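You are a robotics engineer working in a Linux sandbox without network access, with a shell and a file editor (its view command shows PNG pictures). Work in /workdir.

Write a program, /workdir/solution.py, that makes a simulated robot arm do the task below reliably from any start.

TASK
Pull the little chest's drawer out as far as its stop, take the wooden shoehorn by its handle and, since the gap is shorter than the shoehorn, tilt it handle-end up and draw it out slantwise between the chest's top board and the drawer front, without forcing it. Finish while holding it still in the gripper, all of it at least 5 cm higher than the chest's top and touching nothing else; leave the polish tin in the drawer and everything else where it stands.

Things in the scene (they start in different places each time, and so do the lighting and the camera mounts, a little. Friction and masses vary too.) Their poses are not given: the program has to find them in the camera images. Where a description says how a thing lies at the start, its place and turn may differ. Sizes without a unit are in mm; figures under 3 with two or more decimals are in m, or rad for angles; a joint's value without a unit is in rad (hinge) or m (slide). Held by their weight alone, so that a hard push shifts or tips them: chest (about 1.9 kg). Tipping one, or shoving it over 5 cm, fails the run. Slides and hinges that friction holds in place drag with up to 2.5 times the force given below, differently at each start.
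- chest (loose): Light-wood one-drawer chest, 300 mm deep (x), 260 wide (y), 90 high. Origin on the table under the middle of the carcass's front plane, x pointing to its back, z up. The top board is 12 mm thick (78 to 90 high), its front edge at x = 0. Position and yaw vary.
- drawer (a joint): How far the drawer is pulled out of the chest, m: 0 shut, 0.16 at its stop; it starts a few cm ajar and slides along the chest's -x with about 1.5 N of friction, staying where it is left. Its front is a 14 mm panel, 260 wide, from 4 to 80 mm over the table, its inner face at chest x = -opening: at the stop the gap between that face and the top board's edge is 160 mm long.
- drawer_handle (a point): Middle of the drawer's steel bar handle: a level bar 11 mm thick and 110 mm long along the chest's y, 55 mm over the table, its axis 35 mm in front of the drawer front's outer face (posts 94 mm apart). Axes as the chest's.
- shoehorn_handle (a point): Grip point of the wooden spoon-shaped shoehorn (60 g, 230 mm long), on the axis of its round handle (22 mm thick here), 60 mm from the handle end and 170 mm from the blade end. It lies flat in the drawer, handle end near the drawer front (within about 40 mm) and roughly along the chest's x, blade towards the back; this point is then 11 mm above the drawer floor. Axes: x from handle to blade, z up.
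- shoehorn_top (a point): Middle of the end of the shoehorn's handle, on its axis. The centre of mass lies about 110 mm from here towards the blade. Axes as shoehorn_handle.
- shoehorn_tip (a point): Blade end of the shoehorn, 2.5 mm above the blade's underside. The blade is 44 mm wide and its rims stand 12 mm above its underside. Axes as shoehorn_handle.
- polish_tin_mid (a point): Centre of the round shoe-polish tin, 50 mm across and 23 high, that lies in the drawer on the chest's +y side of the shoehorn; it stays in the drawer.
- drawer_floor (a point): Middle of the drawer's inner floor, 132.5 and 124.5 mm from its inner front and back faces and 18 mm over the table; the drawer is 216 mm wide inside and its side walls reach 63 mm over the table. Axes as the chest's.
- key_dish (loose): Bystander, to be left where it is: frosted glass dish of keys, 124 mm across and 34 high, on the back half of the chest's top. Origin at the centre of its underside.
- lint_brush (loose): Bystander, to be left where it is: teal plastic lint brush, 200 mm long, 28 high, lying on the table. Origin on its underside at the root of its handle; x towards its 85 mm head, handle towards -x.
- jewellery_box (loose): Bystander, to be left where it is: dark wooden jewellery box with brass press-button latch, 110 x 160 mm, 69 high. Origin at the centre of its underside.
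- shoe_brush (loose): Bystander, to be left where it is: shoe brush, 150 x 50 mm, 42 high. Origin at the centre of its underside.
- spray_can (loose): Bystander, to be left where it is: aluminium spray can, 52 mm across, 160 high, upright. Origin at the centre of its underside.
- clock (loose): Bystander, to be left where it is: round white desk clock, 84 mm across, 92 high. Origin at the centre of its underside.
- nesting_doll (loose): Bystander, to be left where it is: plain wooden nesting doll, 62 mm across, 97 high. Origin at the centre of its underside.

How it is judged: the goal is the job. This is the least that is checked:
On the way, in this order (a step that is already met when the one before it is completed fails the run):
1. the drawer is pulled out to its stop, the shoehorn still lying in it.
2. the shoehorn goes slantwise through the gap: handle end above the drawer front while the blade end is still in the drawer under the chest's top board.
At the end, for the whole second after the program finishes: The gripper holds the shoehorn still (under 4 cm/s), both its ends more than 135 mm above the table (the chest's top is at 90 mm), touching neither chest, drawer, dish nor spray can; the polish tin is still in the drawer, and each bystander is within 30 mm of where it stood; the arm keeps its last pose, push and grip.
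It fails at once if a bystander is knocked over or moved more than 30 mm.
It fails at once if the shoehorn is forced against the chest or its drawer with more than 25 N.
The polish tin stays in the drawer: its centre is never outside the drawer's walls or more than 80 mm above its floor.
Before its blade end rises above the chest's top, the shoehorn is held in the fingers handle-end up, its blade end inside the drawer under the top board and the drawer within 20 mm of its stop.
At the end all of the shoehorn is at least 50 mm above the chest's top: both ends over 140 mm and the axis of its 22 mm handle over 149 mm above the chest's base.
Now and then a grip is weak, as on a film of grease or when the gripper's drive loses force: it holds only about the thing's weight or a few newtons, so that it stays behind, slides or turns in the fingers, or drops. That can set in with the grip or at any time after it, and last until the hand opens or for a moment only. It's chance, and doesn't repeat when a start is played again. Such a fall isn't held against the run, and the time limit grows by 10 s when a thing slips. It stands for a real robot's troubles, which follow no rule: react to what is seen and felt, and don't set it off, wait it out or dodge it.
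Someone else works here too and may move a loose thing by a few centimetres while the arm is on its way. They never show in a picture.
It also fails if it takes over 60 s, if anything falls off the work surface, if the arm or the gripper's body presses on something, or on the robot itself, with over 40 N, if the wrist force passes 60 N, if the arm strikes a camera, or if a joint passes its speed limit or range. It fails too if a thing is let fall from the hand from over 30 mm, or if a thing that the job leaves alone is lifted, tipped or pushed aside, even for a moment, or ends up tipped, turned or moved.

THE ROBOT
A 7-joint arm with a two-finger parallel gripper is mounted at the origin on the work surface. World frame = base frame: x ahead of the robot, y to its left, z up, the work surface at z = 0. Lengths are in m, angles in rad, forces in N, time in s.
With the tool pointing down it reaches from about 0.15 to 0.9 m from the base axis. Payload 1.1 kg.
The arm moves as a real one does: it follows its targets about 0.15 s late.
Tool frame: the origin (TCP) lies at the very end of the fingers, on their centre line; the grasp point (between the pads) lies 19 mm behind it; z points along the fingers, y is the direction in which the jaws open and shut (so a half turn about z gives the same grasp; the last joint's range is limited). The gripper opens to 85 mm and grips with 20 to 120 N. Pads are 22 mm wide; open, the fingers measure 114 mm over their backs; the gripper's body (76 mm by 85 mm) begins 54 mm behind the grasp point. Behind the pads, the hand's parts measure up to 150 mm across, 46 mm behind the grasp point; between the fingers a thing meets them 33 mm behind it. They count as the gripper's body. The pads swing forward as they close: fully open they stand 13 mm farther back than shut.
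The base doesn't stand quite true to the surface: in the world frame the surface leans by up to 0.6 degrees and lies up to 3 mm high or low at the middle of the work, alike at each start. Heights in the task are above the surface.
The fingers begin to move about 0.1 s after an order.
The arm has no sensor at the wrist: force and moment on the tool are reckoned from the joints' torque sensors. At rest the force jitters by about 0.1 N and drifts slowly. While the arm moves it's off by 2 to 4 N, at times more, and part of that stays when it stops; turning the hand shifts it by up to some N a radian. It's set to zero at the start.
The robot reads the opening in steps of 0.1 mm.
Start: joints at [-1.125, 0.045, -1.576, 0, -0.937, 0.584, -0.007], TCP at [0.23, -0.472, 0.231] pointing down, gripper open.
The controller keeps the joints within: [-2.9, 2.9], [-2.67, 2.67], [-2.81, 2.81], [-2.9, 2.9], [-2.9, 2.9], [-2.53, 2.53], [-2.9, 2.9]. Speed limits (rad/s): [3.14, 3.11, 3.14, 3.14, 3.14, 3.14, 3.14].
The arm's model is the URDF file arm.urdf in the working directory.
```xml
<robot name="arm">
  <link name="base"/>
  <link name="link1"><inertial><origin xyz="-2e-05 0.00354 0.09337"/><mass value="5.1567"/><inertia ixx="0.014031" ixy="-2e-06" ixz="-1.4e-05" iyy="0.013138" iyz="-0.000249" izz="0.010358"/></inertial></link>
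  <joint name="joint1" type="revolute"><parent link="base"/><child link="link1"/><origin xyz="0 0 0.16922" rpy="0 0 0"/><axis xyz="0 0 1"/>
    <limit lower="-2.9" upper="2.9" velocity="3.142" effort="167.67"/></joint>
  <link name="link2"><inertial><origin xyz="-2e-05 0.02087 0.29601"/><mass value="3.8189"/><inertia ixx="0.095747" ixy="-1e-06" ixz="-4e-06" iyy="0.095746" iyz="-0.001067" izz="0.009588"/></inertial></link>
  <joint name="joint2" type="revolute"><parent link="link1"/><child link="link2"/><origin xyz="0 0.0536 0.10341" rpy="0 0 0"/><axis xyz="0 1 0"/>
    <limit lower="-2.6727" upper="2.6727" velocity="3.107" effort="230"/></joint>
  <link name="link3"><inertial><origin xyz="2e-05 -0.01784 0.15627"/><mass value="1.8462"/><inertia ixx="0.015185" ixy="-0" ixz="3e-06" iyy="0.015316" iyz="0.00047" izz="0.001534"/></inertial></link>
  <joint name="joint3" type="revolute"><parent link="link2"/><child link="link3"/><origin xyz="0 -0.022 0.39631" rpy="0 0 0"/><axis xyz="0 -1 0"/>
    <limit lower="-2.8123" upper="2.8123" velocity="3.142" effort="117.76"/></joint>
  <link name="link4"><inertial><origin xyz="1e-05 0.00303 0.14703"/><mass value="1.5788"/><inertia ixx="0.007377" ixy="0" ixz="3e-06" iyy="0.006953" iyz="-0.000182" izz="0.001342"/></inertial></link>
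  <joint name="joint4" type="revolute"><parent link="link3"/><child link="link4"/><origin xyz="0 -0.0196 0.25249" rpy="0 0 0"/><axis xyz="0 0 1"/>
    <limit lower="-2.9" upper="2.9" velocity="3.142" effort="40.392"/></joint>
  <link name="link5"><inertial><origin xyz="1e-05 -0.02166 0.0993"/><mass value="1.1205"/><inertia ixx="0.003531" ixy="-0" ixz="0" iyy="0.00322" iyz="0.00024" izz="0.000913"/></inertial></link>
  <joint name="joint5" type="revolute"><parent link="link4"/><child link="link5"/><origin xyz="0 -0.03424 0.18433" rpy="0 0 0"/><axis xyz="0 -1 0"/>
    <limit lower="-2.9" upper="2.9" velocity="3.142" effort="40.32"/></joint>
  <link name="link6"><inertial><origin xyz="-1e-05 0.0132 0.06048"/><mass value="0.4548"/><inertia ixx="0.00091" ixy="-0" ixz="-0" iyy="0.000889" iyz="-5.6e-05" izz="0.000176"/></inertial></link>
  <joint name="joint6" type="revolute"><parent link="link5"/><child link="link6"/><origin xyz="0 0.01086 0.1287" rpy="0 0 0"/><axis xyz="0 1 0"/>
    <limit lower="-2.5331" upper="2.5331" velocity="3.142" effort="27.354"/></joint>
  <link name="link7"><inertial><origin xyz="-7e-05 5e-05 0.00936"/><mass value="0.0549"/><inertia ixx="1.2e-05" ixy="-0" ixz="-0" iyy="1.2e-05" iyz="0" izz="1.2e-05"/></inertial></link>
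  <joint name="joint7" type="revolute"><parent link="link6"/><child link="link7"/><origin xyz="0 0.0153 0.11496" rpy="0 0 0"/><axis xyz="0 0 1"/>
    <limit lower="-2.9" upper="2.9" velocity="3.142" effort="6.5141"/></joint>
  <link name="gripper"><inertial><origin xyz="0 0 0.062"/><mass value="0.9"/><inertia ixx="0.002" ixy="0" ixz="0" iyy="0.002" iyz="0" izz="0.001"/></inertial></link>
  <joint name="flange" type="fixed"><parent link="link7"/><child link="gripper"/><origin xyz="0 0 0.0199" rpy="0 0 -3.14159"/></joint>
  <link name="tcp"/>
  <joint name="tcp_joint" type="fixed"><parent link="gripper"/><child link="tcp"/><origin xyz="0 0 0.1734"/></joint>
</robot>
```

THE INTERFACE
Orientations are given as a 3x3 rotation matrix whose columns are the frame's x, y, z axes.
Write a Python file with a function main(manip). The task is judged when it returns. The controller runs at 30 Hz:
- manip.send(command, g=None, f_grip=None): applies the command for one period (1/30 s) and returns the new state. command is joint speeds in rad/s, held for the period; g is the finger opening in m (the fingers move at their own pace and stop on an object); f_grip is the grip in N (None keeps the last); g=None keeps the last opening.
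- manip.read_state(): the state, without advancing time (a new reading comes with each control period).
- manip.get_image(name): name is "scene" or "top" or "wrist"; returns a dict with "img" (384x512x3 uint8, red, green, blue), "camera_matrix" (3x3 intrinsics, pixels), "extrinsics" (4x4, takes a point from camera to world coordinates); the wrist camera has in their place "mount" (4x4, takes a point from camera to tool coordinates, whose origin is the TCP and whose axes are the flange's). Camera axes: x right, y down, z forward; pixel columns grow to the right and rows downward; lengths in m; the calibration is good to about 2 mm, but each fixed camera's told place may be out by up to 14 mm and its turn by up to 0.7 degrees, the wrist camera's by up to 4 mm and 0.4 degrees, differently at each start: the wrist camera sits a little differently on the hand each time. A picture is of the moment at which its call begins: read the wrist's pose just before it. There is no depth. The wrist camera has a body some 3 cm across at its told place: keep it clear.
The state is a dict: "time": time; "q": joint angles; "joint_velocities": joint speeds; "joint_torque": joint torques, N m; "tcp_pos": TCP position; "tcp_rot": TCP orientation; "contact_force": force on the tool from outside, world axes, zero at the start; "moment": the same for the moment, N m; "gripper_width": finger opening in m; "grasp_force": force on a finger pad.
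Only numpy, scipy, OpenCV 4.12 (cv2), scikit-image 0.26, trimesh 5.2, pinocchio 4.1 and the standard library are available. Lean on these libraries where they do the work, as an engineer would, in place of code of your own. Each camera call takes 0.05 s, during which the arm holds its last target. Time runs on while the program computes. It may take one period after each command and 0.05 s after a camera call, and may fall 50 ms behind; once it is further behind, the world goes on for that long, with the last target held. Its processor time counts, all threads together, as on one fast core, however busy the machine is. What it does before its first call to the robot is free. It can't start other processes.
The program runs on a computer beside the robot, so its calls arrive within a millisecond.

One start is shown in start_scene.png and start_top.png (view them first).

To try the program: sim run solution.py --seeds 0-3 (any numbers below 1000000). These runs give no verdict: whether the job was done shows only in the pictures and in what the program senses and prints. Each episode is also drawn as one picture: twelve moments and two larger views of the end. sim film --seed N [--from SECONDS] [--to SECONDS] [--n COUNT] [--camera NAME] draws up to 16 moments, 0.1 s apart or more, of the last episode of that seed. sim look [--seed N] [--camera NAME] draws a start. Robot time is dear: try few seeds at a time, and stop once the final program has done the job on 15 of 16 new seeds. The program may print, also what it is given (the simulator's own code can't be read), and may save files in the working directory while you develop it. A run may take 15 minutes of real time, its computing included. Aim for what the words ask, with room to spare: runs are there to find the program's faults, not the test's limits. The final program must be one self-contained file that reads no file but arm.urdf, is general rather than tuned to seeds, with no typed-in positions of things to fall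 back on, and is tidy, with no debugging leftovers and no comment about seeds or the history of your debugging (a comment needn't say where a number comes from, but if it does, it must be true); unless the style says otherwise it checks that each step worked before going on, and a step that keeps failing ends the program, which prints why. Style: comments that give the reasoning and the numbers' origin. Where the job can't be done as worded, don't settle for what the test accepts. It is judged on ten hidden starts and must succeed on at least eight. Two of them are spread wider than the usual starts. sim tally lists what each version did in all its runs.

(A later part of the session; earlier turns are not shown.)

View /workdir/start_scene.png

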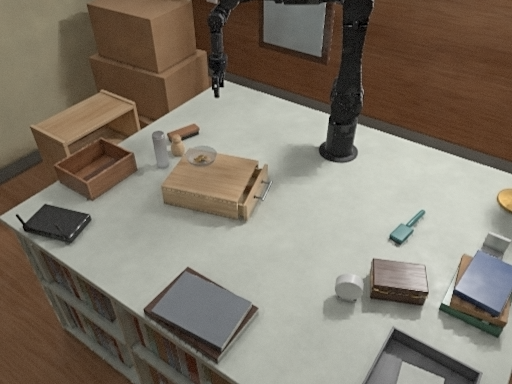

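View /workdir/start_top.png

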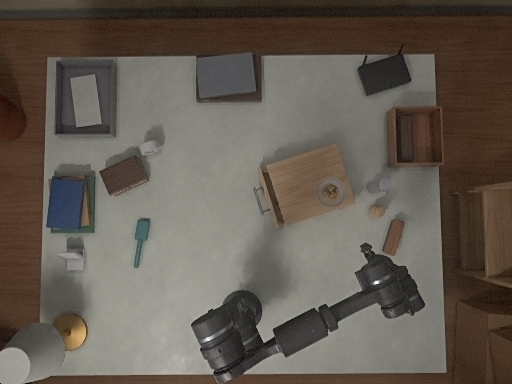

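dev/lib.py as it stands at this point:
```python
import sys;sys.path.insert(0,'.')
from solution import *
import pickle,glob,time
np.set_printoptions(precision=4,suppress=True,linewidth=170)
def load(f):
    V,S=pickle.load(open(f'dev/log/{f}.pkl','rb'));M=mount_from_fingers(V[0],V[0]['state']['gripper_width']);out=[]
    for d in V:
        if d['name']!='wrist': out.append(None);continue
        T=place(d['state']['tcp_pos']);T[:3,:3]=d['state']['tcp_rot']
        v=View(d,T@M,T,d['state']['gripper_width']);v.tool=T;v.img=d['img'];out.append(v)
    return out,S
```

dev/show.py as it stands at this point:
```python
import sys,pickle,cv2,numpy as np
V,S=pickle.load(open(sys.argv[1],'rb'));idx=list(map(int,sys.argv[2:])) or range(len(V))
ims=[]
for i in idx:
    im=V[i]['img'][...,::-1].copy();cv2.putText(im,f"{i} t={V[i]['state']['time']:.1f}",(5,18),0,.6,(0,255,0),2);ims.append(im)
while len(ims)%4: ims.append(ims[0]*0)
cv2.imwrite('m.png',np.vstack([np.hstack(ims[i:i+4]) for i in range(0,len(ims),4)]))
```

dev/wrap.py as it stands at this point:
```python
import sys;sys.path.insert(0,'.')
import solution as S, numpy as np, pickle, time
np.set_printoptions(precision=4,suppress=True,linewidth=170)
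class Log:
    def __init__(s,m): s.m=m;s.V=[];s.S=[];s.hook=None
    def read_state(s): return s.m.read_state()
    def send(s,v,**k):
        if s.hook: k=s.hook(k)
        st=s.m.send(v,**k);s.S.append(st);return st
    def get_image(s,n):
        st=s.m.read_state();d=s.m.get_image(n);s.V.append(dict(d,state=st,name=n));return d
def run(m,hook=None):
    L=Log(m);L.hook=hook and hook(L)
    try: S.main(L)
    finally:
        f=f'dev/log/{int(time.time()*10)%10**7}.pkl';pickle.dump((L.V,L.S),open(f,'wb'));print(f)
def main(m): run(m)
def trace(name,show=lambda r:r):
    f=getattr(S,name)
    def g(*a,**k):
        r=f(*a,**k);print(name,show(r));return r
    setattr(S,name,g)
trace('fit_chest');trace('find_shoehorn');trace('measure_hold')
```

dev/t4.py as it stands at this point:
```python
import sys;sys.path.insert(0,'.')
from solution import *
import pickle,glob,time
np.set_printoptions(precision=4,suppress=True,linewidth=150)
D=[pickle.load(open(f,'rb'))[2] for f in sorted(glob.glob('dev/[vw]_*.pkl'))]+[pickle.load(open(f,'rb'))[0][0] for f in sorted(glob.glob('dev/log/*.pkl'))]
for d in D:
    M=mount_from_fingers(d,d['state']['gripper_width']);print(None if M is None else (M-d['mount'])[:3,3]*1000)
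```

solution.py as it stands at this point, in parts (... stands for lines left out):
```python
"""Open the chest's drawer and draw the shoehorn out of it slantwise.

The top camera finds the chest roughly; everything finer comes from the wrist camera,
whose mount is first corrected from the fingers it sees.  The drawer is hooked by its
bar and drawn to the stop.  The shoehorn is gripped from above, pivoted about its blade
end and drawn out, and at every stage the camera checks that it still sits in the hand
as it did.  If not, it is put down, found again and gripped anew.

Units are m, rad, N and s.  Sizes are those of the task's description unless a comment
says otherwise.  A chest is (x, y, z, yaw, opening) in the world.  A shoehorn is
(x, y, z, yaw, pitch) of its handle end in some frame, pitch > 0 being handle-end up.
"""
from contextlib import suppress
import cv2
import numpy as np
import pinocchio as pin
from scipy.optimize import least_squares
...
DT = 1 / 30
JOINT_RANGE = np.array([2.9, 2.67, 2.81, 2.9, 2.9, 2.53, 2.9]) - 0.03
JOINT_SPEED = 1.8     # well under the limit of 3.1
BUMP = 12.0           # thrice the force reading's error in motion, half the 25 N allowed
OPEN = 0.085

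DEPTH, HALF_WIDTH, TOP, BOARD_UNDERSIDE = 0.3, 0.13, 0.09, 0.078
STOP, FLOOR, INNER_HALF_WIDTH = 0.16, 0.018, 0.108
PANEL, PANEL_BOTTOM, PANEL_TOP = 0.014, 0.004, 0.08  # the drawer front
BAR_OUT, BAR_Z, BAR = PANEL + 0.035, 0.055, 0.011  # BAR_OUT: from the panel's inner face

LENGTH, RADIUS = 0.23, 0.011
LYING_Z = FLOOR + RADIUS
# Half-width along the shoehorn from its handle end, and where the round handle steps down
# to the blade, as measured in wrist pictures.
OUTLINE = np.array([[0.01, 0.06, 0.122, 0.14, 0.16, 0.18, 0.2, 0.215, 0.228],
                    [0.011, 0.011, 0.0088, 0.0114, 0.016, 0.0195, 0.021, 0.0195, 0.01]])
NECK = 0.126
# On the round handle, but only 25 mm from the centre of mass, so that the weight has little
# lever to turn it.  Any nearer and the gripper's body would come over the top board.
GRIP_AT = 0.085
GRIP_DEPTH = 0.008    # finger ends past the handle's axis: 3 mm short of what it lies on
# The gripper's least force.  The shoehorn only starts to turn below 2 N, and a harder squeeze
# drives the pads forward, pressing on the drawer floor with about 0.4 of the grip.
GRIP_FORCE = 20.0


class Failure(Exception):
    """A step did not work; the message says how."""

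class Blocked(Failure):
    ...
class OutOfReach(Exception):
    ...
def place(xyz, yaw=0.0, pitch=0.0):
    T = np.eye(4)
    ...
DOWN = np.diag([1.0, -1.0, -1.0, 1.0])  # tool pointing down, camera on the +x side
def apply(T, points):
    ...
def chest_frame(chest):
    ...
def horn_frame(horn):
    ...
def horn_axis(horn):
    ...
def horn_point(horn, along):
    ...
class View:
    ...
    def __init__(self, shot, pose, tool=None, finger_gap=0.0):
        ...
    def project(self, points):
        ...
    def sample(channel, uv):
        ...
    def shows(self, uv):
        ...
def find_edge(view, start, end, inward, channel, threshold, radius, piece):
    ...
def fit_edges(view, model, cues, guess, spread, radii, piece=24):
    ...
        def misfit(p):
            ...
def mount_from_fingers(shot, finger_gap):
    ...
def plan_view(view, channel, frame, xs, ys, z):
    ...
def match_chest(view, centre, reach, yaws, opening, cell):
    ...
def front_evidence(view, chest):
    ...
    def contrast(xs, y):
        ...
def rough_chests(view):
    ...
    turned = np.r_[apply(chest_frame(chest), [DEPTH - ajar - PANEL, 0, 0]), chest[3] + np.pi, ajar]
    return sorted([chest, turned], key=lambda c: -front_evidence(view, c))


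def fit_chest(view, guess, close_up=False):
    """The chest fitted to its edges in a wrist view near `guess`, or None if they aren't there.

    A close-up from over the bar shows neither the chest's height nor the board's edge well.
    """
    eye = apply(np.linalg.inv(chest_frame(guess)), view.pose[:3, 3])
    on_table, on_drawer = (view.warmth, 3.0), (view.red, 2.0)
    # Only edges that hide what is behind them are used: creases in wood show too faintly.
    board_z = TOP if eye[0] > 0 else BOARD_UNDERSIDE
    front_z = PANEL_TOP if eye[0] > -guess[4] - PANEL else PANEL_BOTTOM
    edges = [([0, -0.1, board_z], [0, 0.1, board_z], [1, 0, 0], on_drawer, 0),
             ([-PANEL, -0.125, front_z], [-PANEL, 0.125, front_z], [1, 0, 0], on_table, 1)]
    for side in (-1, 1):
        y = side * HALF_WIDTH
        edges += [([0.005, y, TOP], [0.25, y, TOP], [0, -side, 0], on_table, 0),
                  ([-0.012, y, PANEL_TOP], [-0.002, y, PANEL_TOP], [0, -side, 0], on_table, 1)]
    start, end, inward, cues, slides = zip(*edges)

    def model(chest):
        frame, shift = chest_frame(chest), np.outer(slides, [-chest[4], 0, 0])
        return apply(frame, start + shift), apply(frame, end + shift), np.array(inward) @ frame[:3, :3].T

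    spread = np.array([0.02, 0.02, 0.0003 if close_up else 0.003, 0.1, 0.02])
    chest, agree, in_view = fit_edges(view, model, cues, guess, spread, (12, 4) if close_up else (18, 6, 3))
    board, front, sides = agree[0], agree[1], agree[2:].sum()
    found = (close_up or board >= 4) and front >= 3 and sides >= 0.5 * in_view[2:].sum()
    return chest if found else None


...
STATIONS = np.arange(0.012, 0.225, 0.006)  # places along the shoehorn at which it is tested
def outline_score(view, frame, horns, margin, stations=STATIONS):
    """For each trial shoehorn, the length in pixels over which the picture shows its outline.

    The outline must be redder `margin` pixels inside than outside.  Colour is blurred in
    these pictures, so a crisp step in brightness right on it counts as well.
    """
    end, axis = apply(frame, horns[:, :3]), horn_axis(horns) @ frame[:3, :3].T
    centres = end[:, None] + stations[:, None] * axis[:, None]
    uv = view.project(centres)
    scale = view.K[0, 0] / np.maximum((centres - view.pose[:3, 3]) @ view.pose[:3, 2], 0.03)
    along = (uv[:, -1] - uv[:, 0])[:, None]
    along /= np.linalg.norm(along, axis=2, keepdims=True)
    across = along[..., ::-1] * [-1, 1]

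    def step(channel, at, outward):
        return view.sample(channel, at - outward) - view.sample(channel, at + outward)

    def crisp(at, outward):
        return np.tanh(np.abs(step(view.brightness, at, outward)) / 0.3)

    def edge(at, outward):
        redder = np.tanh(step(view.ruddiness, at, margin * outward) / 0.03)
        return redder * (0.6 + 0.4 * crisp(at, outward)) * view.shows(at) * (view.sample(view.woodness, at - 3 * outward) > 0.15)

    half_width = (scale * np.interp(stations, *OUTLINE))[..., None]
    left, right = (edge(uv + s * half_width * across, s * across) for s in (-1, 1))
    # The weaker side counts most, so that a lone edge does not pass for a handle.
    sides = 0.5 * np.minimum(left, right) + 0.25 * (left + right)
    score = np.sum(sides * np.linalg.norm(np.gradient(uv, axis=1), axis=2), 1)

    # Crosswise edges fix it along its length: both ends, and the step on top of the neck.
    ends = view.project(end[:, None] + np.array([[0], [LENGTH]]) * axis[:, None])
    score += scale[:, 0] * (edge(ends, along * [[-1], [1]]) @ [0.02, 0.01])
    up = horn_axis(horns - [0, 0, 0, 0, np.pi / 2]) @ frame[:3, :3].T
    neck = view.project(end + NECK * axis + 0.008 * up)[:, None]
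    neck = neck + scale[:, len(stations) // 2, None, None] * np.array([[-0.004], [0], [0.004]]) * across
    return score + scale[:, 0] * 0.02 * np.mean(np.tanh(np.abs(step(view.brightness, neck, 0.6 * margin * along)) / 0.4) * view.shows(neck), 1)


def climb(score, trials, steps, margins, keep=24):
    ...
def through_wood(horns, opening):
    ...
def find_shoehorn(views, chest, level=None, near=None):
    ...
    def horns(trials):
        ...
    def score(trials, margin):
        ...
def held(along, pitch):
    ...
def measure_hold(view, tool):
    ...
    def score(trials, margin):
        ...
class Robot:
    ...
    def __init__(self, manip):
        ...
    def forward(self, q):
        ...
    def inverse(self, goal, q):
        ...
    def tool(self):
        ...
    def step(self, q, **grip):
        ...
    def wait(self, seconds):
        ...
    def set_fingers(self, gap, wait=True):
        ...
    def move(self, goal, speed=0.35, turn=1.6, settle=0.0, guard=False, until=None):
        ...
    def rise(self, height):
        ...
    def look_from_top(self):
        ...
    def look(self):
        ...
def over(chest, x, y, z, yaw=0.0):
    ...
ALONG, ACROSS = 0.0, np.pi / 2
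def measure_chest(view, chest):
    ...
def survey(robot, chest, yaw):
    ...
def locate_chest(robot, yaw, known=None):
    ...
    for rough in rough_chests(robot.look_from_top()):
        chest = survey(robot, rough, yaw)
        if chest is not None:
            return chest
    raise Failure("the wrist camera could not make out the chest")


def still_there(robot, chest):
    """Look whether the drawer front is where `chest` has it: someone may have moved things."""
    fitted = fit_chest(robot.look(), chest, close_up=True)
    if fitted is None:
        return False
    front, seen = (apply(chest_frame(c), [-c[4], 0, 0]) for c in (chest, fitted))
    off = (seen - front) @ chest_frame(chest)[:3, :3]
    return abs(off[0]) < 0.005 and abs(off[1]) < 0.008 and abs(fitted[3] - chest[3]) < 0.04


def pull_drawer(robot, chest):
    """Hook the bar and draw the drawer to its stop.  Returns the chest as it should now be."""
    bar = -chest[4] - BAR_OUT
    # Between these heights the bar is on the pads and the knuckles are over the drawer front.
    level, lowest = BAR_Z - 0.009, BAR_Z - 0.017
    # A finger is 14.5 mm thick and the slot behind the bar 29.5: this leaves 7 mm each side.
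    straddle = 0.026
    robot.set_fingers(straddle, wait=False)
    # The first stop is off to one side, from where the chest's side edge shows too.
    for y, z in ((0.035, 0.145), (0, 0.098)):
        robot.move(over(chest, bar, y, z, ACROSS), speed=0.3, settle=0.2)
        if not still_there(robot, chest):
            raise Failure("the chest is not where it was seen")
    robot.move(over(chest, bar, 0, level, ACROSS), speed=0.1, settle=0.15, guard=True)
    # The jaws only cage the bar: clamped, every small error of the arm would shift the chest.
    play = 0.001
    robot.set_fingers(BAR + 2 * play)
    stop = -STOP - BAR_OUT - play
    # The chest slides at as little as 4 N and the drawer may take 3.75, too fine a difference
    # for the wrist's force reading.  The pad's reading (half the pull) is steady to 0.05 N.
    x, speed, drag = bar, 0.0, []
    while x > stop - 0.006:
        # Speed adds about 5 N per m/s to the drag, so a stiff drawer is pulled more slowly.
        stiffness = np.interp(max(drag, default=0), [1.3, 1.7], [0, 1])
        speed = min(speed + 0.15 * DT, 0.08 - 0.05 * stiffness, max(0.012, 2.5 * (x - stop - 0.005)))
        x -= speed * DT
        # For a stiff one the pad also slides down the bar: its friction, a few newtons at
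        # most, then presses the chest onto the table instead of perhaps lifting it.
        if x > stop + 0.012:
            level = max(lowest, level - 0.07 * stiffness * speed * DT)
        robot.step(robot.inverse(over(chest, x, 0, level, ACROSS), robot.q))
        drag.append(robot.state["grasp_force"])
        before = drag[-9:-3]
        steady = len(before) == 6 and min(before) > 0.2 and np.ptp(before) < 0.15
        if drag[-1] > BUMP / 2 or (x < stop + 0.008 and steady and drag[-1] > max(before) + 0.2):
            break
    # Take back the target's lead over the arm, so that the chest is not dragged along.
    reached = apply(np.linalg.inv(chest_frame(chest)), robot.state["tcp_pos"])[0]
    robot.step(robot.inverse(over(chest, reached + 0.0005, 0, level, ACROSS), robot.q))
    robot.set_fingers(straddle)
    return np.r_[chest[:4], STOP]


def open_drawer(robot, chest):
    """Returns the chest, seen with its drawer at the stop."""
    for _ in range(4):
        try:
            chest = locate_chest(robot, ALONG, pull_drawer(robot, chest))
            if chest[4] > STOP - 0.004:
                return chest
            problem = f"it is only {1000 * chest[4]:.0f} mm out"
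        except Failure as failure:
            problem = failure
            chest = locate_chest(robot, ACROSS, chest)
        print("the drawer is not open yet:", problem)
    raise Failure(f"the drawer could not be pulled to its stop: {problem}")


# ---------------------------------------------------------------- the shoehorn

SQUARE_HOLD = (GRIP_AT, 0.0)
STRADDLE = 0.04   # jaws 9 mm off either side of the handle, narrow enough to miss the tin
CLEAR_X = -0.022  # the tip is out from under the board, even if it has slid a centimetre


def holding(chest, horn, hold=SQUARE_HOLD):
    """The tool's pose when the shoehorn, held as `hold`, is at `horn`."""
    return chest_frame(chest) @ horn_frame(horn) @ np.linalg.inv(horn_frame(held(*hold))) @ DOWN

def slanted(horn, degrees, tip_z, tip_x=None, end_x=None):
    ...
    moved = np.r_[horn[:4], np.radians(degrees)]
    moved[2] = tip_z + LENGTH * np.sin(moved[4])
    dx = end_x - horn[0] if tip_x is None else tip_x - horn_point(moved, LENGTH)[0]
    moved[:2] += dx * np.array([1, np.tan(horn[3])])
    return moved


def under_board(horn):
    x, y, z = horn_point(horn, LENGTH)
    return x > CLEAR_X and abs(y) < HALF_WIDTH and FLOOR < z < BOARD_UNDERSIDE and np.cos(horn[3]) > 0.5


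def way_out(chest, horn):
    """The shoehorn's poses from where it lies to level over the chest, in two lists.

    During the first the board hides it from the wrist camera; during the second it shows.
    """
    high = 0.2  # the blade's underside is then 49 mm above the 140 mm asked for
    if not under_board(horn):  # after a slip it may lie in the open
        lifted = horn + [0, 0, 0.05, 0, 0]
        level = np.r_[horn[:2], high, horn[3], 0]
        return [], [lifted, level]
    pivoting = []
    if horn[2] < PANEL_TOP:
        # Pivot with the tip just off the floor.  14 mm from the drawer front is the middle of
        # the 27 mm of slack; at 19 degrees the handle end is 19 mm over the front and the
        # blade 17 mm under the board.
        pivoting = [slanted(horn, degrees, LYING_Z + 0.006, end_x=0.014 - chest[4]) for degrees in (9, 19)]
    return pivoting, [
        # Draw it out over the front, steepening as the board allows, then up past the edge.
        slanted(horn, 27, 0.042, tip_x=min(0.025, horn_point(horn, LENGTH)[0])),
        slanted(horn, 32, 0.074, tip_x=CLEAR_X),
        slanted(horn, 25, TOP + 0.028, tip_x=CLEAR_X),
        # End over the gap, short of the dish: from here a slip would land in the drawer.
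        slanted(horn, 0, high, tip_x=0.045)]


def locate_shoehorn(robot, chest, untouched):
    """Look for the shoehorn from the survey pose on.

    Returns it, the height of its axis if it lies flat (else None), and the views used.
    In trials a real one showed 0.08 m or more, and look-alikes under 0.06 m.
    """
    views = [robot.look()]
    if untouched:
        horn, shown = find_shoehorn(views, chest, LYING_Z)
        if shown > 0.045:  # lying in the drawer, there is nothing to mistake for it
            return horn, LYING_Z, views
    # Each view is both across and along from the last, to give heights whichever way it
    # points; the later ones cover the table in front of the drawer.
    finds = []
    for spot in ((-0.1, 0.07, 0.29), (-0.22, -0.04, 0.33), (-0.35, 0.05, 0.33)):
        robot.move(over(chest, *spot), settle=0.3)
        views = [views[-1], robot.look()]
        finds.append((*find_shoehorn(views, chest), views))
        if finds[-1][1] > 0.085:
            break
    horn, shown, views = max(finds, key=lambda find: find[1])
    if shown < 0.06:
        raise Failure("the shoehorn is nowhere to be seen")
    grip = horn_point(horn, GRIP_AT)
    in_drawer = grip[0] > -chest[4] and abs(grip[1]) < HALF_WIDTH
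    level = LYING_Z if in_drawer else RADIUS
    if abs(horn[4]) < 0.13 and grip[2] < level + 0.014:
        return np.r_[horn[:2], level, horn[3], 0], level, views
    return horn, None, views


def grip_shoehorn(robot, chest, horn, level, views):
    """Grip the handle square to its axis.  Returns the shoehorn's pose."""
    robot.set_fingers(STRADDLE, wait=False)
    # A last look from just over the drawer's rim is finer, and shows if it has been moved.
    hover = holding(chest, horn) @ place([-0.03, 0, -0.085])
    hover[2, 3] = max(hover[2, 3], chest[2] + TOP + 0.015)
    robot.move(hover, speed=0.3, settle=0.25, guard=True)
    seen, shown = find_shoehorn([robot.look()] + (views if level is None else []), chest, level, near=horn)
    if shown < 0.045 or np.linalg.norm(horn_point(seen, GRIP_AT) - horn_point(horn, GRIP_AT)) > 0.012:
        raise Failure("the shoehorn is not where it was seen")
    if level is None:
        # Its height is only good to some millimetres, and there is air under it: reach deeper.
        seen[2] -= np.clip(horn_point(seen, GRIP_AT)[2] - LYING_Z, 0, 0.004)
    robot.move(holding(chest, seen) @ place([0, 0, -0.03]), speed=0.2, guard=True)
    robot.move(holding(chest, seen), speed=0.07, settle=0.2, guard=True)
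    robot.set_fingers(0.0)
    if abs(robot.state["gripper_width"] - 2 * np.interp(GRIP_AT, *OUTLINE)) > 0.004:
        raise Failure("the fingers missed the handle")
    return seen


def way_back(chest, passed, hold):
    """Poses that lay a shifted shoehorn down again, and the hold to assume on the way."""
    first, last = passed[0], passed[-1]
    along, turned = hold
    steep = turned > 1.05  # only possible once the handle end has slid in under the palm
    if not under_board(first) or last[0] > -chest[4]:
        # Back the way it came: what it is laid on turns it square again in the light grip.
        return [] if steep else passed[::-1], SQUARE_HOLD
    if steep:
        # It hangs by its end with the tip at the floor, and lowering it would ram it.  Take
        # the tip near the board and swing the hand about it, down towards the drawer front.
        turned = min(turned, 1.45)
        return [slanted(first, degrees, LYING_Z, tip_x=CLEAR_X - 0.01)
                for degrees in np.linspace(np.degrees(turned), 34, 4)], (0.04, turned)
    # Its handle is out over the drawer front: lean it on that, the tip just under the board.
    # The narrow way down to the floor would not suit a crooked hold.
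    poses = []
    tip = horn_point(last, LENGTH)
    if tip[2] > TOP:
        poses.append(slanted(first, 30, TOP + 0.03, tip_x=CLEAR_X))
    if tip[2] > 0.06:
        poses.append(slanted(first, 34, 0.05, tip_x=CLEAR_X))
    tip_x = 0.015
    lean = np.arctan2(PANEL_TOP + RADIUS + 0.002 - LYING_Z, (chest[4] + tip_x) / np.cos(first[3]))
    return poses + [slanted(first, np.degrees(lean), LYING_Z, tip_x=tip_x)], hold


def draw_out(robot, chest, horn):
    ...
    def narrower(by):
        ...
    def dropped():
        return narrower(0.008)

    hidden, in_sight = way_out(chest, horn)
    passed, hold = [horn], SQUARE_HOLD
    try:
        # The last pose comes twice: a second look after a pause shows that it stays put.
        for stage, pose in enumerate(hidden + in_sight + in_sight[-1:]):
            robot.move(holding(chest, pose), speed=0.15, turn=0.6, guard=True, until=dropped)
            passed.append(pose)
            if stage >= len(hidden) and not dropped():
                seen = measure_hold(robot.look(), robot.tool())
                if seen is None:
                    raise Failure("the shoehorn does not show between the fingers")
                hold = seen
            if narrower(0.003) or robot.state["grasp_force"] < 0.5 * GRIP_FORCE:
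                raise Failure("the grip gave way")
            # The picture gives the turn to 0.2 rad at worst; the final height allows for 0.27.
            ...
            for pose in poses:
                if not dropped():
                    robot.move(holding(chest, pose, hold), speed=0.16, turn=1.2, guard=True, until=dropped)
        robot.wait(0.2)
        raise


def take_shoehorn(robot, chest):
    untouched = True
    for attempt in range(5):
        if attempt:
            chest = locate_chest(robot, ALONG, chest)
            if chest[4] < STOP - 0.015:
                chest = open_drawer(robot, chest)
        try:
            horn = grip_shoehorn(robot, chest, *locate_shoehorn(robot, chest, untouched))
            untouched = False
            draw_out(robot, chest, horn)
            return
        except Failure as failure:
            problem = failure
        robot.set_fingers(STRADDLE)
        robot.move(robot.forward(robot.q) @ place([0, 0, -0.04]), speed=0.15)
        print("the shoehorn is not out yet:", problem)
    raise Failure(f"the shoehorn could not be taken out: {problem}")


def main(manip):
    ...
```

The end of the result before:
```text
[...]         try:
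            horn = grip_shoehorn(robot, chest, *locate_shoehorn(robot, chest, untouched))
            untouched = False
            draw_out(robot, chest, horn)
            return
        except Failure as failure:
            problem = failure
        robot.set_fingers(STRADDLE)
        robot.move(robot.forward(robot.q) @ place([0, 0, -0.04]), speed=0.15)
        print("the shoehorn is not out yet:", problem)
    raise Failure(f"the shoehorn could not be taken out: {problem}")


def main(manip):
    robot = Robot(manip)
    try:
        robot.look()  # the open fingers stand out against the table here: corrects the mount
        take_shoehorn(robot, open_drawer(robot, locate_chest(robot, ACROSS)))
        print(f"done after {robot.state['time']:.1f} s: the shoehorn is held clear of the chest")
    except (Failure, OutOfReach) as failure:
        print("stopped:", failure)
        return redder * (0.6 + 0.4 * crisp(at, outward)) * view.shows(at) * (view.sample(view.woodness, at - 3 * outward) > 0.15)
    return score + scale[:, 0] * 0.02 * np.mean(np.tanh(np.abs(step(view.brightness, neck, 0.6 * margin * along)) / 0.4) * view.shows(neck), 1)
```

```bash
cd /workdir; python3 - <<'E'
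s=open('solution.py').read()
def rep(a,b):
    global s
    assert s.count(a)==1,a
    s=s.replace(a,b)
rep('''end and drawn out, and at every stage the camera checks that it still sits in the hand
as it did.  If not, it is put down, found again and gripped anew.''','''end and drawn out, while the fingers' readings and the camera check that it still sits
in the hand as it did.  If not, it is put down, found again and gripped anew.''')
rep("Any nearer and the gripper's body would come over the top board.","Much nearer and the gripper's body would come over the top board.")
rep('''The shoehorn only starts to turn below 2 N, and a harder squeeze
# drives the pads forward, pressing on the drawer floor with about 0.4 of the grip.''','''The shoehorn only starts to turn at about 2 N, and a harder
# squeeze drives the pads forward, pressing on the drawer floor with up to 0.4 of the grip.''')
rep('''    def crisp(at, outward):
        return np.tanh(np.abs(step(view.brightness, at, outward)) / 0.3)
''','''    def crisp(at, outward, full):
        return np.tanh(np.abs(step(view.brightness, at, outward)) / full)
''')
rep('''        return redder * (0.6 + 0.4 * crisp(at, outward)) * view.shows(at) * (view.sample(view.woodness, at - 3 * outward) > 0.15)
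''','''        wooden = view.sample(view.woodness, at - 3 * outward) > 0.15  # unlike the steel bar
        return redder * (0.6 + 0.4 * crisp(at, outward, 0.3)) * wooden * view.shows(at)
''')
rep("np.mean(np.tanh(np.abs(step(view.brightness, neck, 0.6 * margin * along)) / 0.4) * view.shows(neck), 1)","np.mean(crisp(neck, 0.6 * margin * along, 0.4) * view.shows(neck), 1)")
rep("STRADDLE = 0.04   # jaws 9 mm off either side of the handle, narrow enough to miss the tin\n","")
rep('''    robot.set_fingers(STRADDLE, wait=False)
''','''    # The jaws stand 9 mm off either side of the handle, which keeps them away from the tin;
    # less near a side wall, where a 14.5 mm finger and some air must fit in as well.
    room = abs(INNER_HALF_WIDTH - abs(horn_point(horn, GRIP_AT)[1]))
    robot.set_fingers(float(np.clip(2 * (room - 0.02), 0.028, 0.04)), wait=False)
''')
rep('''        robot.set_fingers(STRADDLE)
''','''        # Let go, opening only a little among the drawer's walls, and back off along the fingers.
        robot.set_fingers(0.032)
''')
rep("    along, turned = hold\n","    turned = hold[1]\n")
rep("a real one showed 0.08 m or more","a real one showed about 0.08 m or more")
rep("gives the turn to 0.2 rad at worst; the final height allows for 0.27.","gives the turn to about 0.2 rad; the final height allows for 0.27.")
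rep("from here a slip would land in the drawer.","from here a fall is likeliest to end in the drawer.")
rep('''def take_shoehorn(robot, chest):
''','''def take_shoehorn(robot, chest):
    """Find, grip and draw out the shoehorn, starting afresh from the survey if a step fails."""
''')
rep('''def under_board(horn):
''','''def under_board(horn):
    """Whether the tip is in the drawer and too far in to be lifted straight up."""
''')
open('solution.py','w').write(s)
E
cat > dev/kin.py <<'E'
import sys;sys.path.insert(0,'dev')
from lib import *
import itertools
class M:
    def read_state(s): return dict(q=np.array([-1.125,0.045,-1.576,0,-0.937,0.584,-0.007]),contact_force=np.zeros(3))
    def send(s,v,**k): s.Q.append(s.r.q.copy());return s.read_state()
for x,y,yaw in itertools.product((.36,.55,.74),(-.25,0,.25),(-125,-90,-50)):
    m=M();r=Robot(m);m.r=r;m.Q=[];c=np.array([x,y,0,np.radians(yaw),.16]);h=np.array([-.15,-.05,.029,-.1,0])
    try:
        for T in [over(c,.02,0,.33,ACROSS),over(c,-.08,0,.046,ACROSS),over(c,-.21,0,.04,ACROSS),over(c,-.21,0,.13,ACROSS),over(c,-.04,0,.27),holding(c,h)]+[holding(c,p) for p in sum(way_out(c,h),[])]: r.move(T)
        print(x,y,yaw,np.abs(m.Q).max(0).round(2),round(len(m.Q)/30,1))
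    except OutOfReach: print(x,y,yaw,'OUT',r.q.round(2))
E
python3 dev/kin.py
```

```text
0.36 -0.25 -125 [1.12 0.27 2.15 0.57 1.07 0.68 1.92] 10.5
0.36 -0.25 -90 [1.12 0.39 2.22 0.4  1.12 0.68 1.2 ] 10.5
0.36 -0.25 -50 [1.12 0.63 2.42 0.1  1.19 0.68 1.33] 11.3
0.36 0 -125 [1.12 0.49 2.37 0.53 1.16 0.65 2.57] 11.7
0.36 0 -90 [1.12 0.49 2.32 0.56 1.15 0.65 1.97] 11.7
0.36 0 -50 [1.12 0.62 2.39 0.34 1.23 0.65 1.12] 11.8
0.36 0.25 -125 OUT [ 0.71  0.37 -1.42  0.   -0.79  0.56 -1.67]
0.36 0.25 -90 [1.12 0.49 2.2  0.55 1.18 0.67 2.52] 13.0
0.36 0.25 -50 [1.12 0.47 2.16 0.55 1.17 0.67 1.82] 13.0
0.55 -0.25 -125 [1.12 0.54 1.78 0.6  0.96 0.79 2.04] 11.2
0.55 -0.25 -90 [1.12 0.32 1.81 0.48 0.96 0.8  1.37] 11.2
0.55 -0.25 -50 [1.12 0.41 2.04 0.21 1.04 0.81 1.14] 11.3
0.55 0 -125 [1.12 0.57 1.95 0.55 1.03 0.74 2.47] 12.1
0.55 0 -90 [1.12 0.36 1.89 0.58 1.02 0.74 1.86] 12.2
0.55 0 -50 [1.12 0.22 1.99 0.38 1.04 0.76 1.06] 12.2
0.55 0.25 -125 [1.12 0.8  1.79 0.31 1.08 0.79 2.85] 13.3
0.55 0.25 -90 [1.12 0.63 1.8  0.59 1.07 0.78 2.28] 13.3
0.55 0.25 -50 [1.12 0.35 1.79 0.53 1.07 0.8  1.54] 13.4
0.74 -0.25 -125 [1.12 1.   1.58 0.57 0.94 1.07 2.1 ] 12.1
0.74 -0.25 -90 [1.12 0.72 1.58 0.52 0.94 1.1  1.45] 12.1
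0.74 -0.25 -50 [1.12 0.77 1.58 0.28 0.94 1.13 1.04] 12.2
0.74 0 -125 [1.12 1.04 1.6  0.52 0.97 1.01 2.43] 12.8
0.74 0 -90 [1.12 0.75 1.59 0.58 0.97 0.99 1.81] 12.8
0.74 0 -50 [1.12 0.62 1.59 0.41 0.97 1.02 1.03] 12.9
0.74 0.25 -125 OUT [ 0.45  1.49  0.02  0.   -0.1   1.57  1.06]
0.74 0.25 -90 [1.12 1.02 1.67 0.57 1.01 1.06 2.14] 13.8
0.74 0.25 -50 [1.12 0.71 1.66 0.51 1.   1.1  1.4 ] 13.9
```

```bash
cd /workdir; sim run solution.py --seeds 1000-1007
```

```text
seed 1000: ran (18.02 s)
  peaks (forces smoothed over 0.04 s; joint_speed as a share of its limit): {'wrist_N': 1.1, 'joint_speed': 0.24}
  printed:
    the drawer is not open yet: the chest is not where it was seen
    the drawer is not open yet: the chest is not where it was seen
    the drawer is not open yet: the chest is not where it was seen
    the drawer is not open yet: the chest is not where it was seen
    stopped: the drawer could not be pulled to its stop: the chest is not where it was seen
seed 1001: ran (27.53 s, 0.75 s of it while the program computed)
  peaks (forces smoothed over 0.04 s; joint_speed as a share of its limit): {'wrist_N': 7.6, 'joint_speed': 0.38}
  printed:
    done after 26.1 s: the shoehorn is held clear of the chest
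seed 1002: ran (27.29 s, 0.74 s of it while the program computed)
  peaks (forces smoothed over 0.04 s; joint_speed as a share of its limit): {'wrist_N': 7.67, 'joint_speed': 0.39}
  printed:
    done after 25.8 s: the shoehorn is held clear of the chest
seed 1003: ran (27.44 s, 0.72 s of it while the program computed)
  peaks (forces smoothed over 0.04 s; joint_speed as a share of its limit): {'wrist_N': 6.8, 'joint_speed': 0.39}
  printed:
    done after 26.0 s: the shoehorn is held clear of the chest
seed 1004: ran (27.35 s, 0.73 s of it while the program computed)
  peaks (forces smoothed over 0.04 s; joint_speed as a share of its limit): {'wrist_N': 6.66, 'joint_speed': 0.39}
  printed:
    done after 25.9 s: the shoehorn is held clear of the chest
seed 1005: ran (27.82 s, 0.73 s of it while the program computed)
  peaks (forces smoothed over 0.04 s; joint_speed as a share of its limit): {'wrist_N': 6.21, 'joint_speed': 0.4}
  printed:
    done after 26.3 s: the shoehorn is held clear of the chest
seed 1006: ran (26.32 s, 0.73 s of it while the program computed)
  peaks (forces smoothed over 0.04 s; joint_speed as a share of its limit): {'wrist_N': 6.8, 'joint_speed': 0.4}
  printed:
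    done after 24.9 s: the shoehorn is held clear of the chest
seed 1007: ran (25.77 s, 0.72 s of it while the program computed)
  peaks (forces smoothed over 0.04 s; joint_speed as a share of its limit): {'wrist_N': 6.89, 'joint_speed': 0.4}
  printed:
    done after 24.3 s: the shoehorn is held clear of the chest
seed 1000 drawn, picture: /workdir/pics/film_31_1000.png
seed 1001 drawn, picture: /workdir/pics/film_31_1001.png
seed 1002 drawn, picture: /workdir/pics/film_31_1002.png
seed 1003 drawn, picture: /workdir/pics/film_31_1003.png
seed 1004 drawn, picture: /workdir/pics/film_31_1004.png
seed 1005 drawn, picture: /workdir/pics/film_31_1005.png
seed 1006 drawn, picture: /workdir/pics/film_31_1006.png
seed 1007 drawn, picture: /workdir/pics/film_31_1007.png
8 run
```

```bash
cd /workdir; sed -i "s/^trace('fit_chest')/trace('mount_from_fingers',lambda r:None if r is None else r[:3,3]);trace('fit_edges');trace('fit_chest')/" dev/wrap.py; sim run dev/wrap.py --seeds 1000 | tee dev/a.txt; python3 dev/show.py $(grep -o 'dev/log/[0-9]*.pkl' dev/a.txt) 0 1 2 3 4 5 6 7
```

View /workdir/m.png

```text
seed 1000: ran (18.02 s)
  peaks (forces smoothed over 0.04 s; joint_speed as a share of its limit): {'wrist_N': 1.09, 'joint_speed': 0.24}
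  printed:
    fit_edges (array([ 0.0001,  0.0004, -0.0012]), array([3, 2, 3, 2]), array([3, 2, 3, 2]))
    mount_from_fingers [ 0.0669 -0.0095 -0.144 ]
    fit_edges (array([ 0.5828,  0.0629, -0.0019,  4.6528,  0.0312]), array([ 7,  8,  4,  1, 10,  1]), array([ 7,  8,  4,  1, 10,  1]))
    fit_chest [ 0.5828  0.0629 -0.0019  4.6528  0.0312]
    fit_edges (array([ 0.5818,  0.0578, -0.0019,  4.6534,  0.035 ]), array([4, 1, 0, 0, 2, 1]), array([4, 5, 0, 0, 2, 1]))
    fit_chest None
    fit_edges (array([ 0.5828,  0.0628, -0.002 ,  4.6522,  0.0313]), array([ 7,  9,  5,  1, 10,  1]), array([ 7,  9,  5,  1, 10,  1]))
    fit_chest [ 0.5828  0.0628 -0.002   4.6522  0.0313]
    the drawer is not open yet: the chest is not where it was seen
    fit_edges (array([ 0.5817,  0.0578, -0.002 ,  4.6529,  0.0351]), array([4, 1, 0, 0, 2, 1]), array([4, 5, 0, 0, 2, 1]))
    fit_chest None
    fit_edges (array([ 0.5828,  0.0628, -0.002 ,  4.6522,  0.0312]), array([ 7,  9,  5,  1, 10,  1]), array([ 7,  9,  5,  1, 10,  1]))
    fit_chest [ 0.5828  0.0628 -0.002   4.6522  0.0312]
    the drawer is not open yet: the chest is not where it was seen
    fit_edges (array([ 0.5818,  0.0578, -0.002 ,  4.6532,  0.0351]), array([4, 1, 0, 0, 2, 1]), array([4, 5, 0, 0, 2, 1]))
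    fit_chest None
    fit_edges (array([ 0.5828,  0.0628, -0.0019,  4.6523,  0.0313]), array([ 7,  9,  5,  1, 10,  1]), array([ 7,  9,  5,  1, 10,  1]))
    fit_chest [ 0.5828  0.0628 -0.0019  4.6523  0.0313]
    the drawer is not open yet: the chest is not where it was seen
    fit_edges (array([ 0.5817,  0.0578, -0.0019,  4.6535,  0.0351]), array([4, 1, 0, 0, 2, 1]), array([4, 5, 0, 0, 2, 1]))
    fit_chest None
    fit_edges (array([ 0.5828,  0.0628, -0.002 ,  4.6521,  0.0313]), array([ 7,  9,  5,  1, 10,  1]), array([ 7,  9,  5,  1, 10,  1]))
    fit_chest [ 0.5828  0.0628 -0.002   4.6521  0.0313]
    the drawer is not open yet: the chest is not where it was seen
    stopped: the drawer could not be pulled to its stop: the chest is not where it was seen
    dev/log/2198620.pkl
seed 1000 drawn, picture: /workdir/pics/film_32_1000.png
1 run
```

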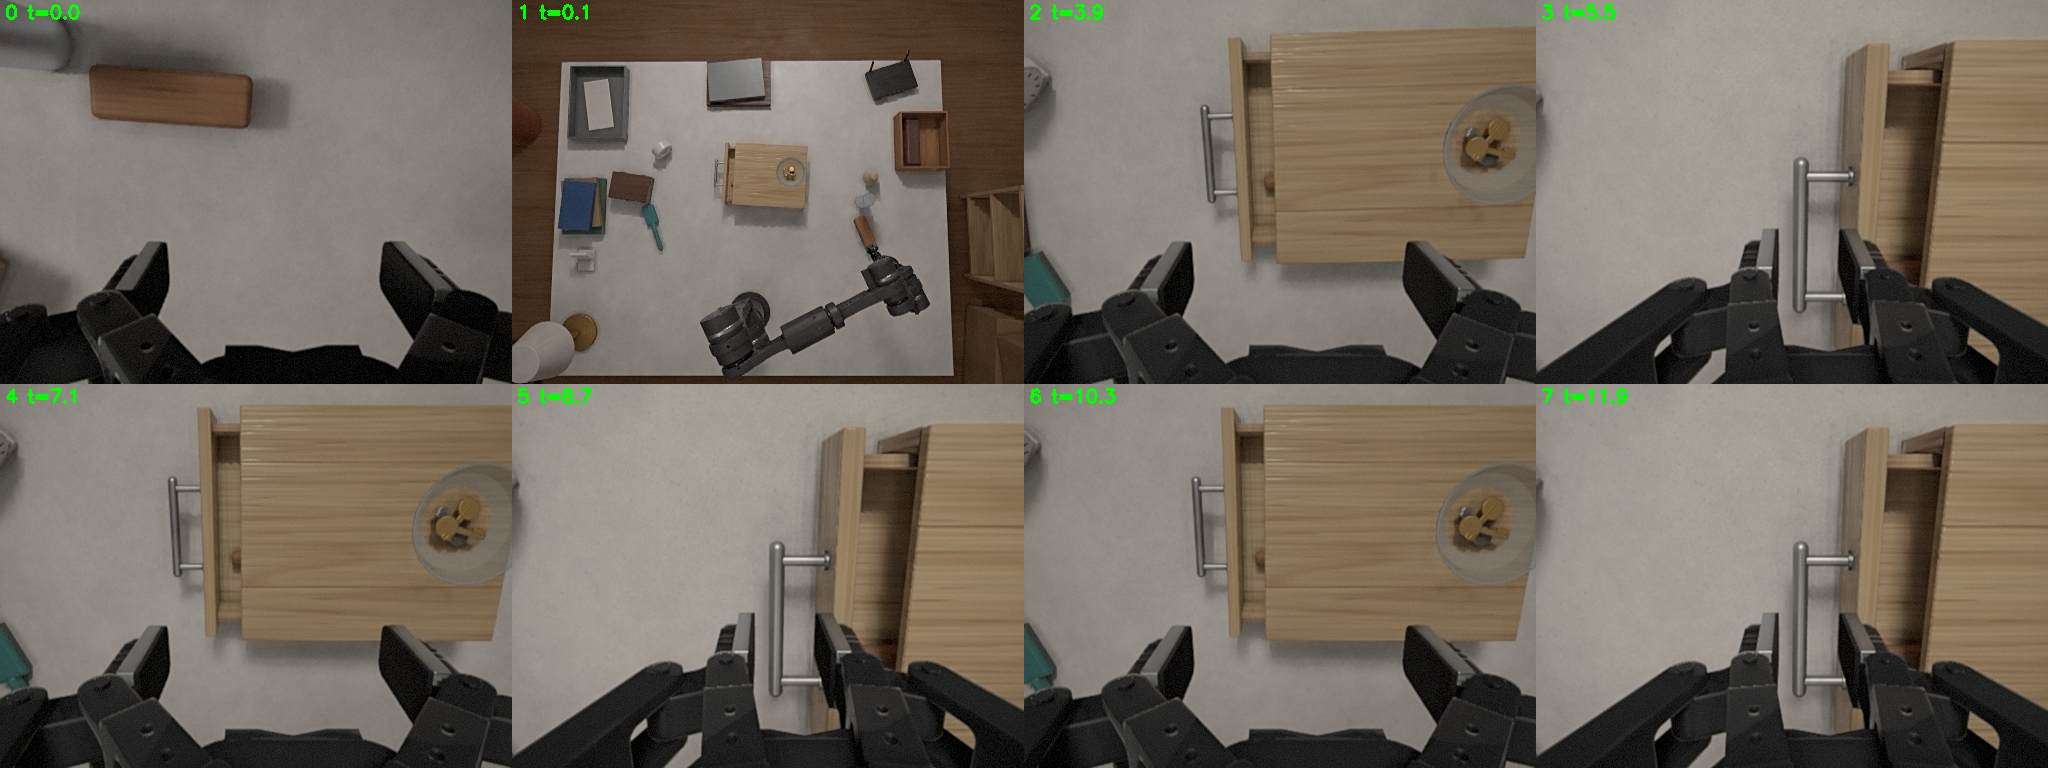

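```bash
cd /workdir; python3 - <<'E'
s=open('solution.py').read()
def rep(a,b):
    global s
    assert s.count(a)==1,a
    s=s.replace(a,b)
def between(a,b,new):
    global s
    i=s.index(a);j=s.index(b,i) if b else len(s);s=s[:i]+new+s[j:]
rep('''PANEL, PANEL_BOTTOM, PANEL_TOP = 0.014, 0.004, 0.08  # the drawer front''','''PANEL, PANEL_TOP = 0.014, 0.08  # the drawer front''')
rep('''    front_z = PANEL_TOP if eye[0] > -guess[4] - PANEL else PANEL_BOTTOM
''','')
rep("([-PANEL, -0.125, front_z], [-PANEL, 0.125, front_z],","([-PANEL, -0.125, PANEL_TOP], [-PANEL, 0.125, PANEL_TOP],")
rep("    A close-up from over the bar shows neither the chest's height nor the board's edge well.","    The camera must be behind the drawer front's outer face, which would otherwise show, and\n    look grey.  A close-up shows neither the chest's height nor the board's edge well.")
between("def still_there","def pull_drawer",'''def same_place(chest, other):
    """Whether two estimates agree on the drawer front, within the room the fingers have."""
    if other is None:
        return False
    front, seen = (apply(chest_frame(c), [-c[4], 0, 0]) for c in (chest, other))
    off = (seen - front) @ chest_frame(chest)[:3, :3]
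    return abs(off[0]) < 0.004 and abs(off[1]) < 0.008 and abs(np.sin(other[3] - chest[3])) < 0.04


''')
rep("def pull_drawer(robot, chest):","def pull_drawer(robot, chest, confirmed):")
between("    # The first stop is off to one side","    robot.move(over(chest, bar, 0, level",'''    if not confirmed:
        # Someone may have moved it: a last look from close by, with a side edge in view too.
        robot.move(over(chest, bar + 0.065, 0.05, 0.125, ACROSS), speed=0.3, settle=0.25)
        if not same_place(chest, fit_chest(robot.look(), chest, close_up=True)):
            raise Failure("the chest is not where it was seen")
    robot.move(over(chest, bar, 0, TOP + 0.01, ACROSS), speed=0.25, settle=0.1)
''')
rep('''        if drag[-1] > BUMP / 2 or (x < stop + 0.008 and steady and drag[-1] > max(before) + 0.2):''','''        jump = 0.2 if x < stop + 0.008 else 0.5  # a smaller one will do where the stop is due
        if drag[-1] > BUMP / 2 or (steady and drag[-1] > max(before) + jump):''')
rep('''    for _ in range(4):
        try:
            chest = locate_chest(robot, ALONG, pull_drawer(robot, chest))
''','''    earlier = None
    for _ in range(4):
        # Two surveys in a row that agree need no close-up to confirm them.
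        confirmed, earlier = same_place(chest, earlier), chest
        try:
            chest = locate_chest(robot, ALONG, pull_drawer(robot, chest, confirmed))
''')
open('solution.py','w').write(s)
E
cat > dev/t9.py <<'E'
import sys;sys.path.insert(0,'dev')
from lib import *
for f in sorted(glob.glob('dev/log/*.pkl')):
    f=f[8:-4];V=load(f)[0];o=[]
    yaw=lambda v:np.arctan2(v.tool[1,0],v.tool[0,0])
    for i in (2,5):
        v=V[i]
        if v.tool[2,3]<.2: continue
        g=np.r_[apply(v.tool,[0.005,-.02,0])[:2],0,yaw(v)-np.pi/2,.03] if i==2 else np.r_[apply(v.tool,[.04,0,0])[:2],0,yaw(v),.16]
        c=measure_chest(v,g);F=chest_frame(c)
        r,ok=plan_view(v,v.red,F,np.arange(-.004,.0041,.001),np.linspace(-.09,.09,60),TOP)
        w,ok=plan_view(v,v.warmth,F,-c[4]-PANEL+np.arange(-.004,.0041,.001),np.linspace(-.04,.04,60),PANEL_TOP)
        o.append((round(c[4],4),round(float(np.diff(np.median(r,0)).max()),1),round(float(np.diff(np.median(w,0)).max()),1)))
    print(f,o)
E
python3 dev/t9.py
```

```text
2184845 [(np.float64(0.0354), 15.8, 6.0), (np.float64(0.1603), 18.0, 7.0)]
2184978 [(np.float64(0.0207), 31.4, 5.3), (np.float64(0.1603), 6.5, 5.4)]
2186276 [(np.float64(0.0268), 6.4, 6.6), (np.float64(0.1618), 8.7, 6.8)]
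2186294 [(np.float64(0.0371), 25.5, 6.5), (np.float64(0.1605), 30.8, 6.6)]
2190999 [(np.float64(0.0299), 18.8, 6.7), (np.float64(0.1597), 9.7, 6.4)]
2191011 [(np.float64(0.0273), 21.4, 7.1), (np.float64(0.1609), 20.6, 6.8)]
2191015 [(np.float64(0.0338), 25.3, 5.3), (np.float64(0.1594), 5.5, 4.5)]
2191025 [(np.float64(0.023), 24.4, 7.0), (np.float64(0.1603), 27.8, 7.3)]
2191793 [(np.float64(0.0208), 31.0, 6.6), (np.float64(0.1594), 6.5, 6.7)]
2192196 [(np.float64(0.0334), 18.2, 5.7), (np.float64(0.1606), 21.5, 5.7)]
2192454 [(np.float64(0.0316), 18.0, 6.4), (np.float64(0.152), 20.0, 6.1)]
2192860 [(np.float64(0.0326), 20.0, 6.7), (np.float64(0.1608), 22.3, 6.3)]
2195072 [(np.float64(0.0316), 18.0, 6.4), (np.float64(0.1611), 19.4, 6.1)]
2195473 [(np.float64(0.0326), 20.0, 6.7), (np.float64(0.1607), 21.9, 6.1)]
2195881 [(np.float64(0.0236), 31.0, 5.9), (np.float64(0.1597), 10.0, 6.1)]
2196272 [(np.float64(0.0209), 14.9, 4.4), (np.float64(0.1604), 9.8, 5.4)]
2197174 [(np.float64(0.0209), 14.9, 4.4)]
2198620 [(np.float64(0.0312), 8.4, 5.9)]
```

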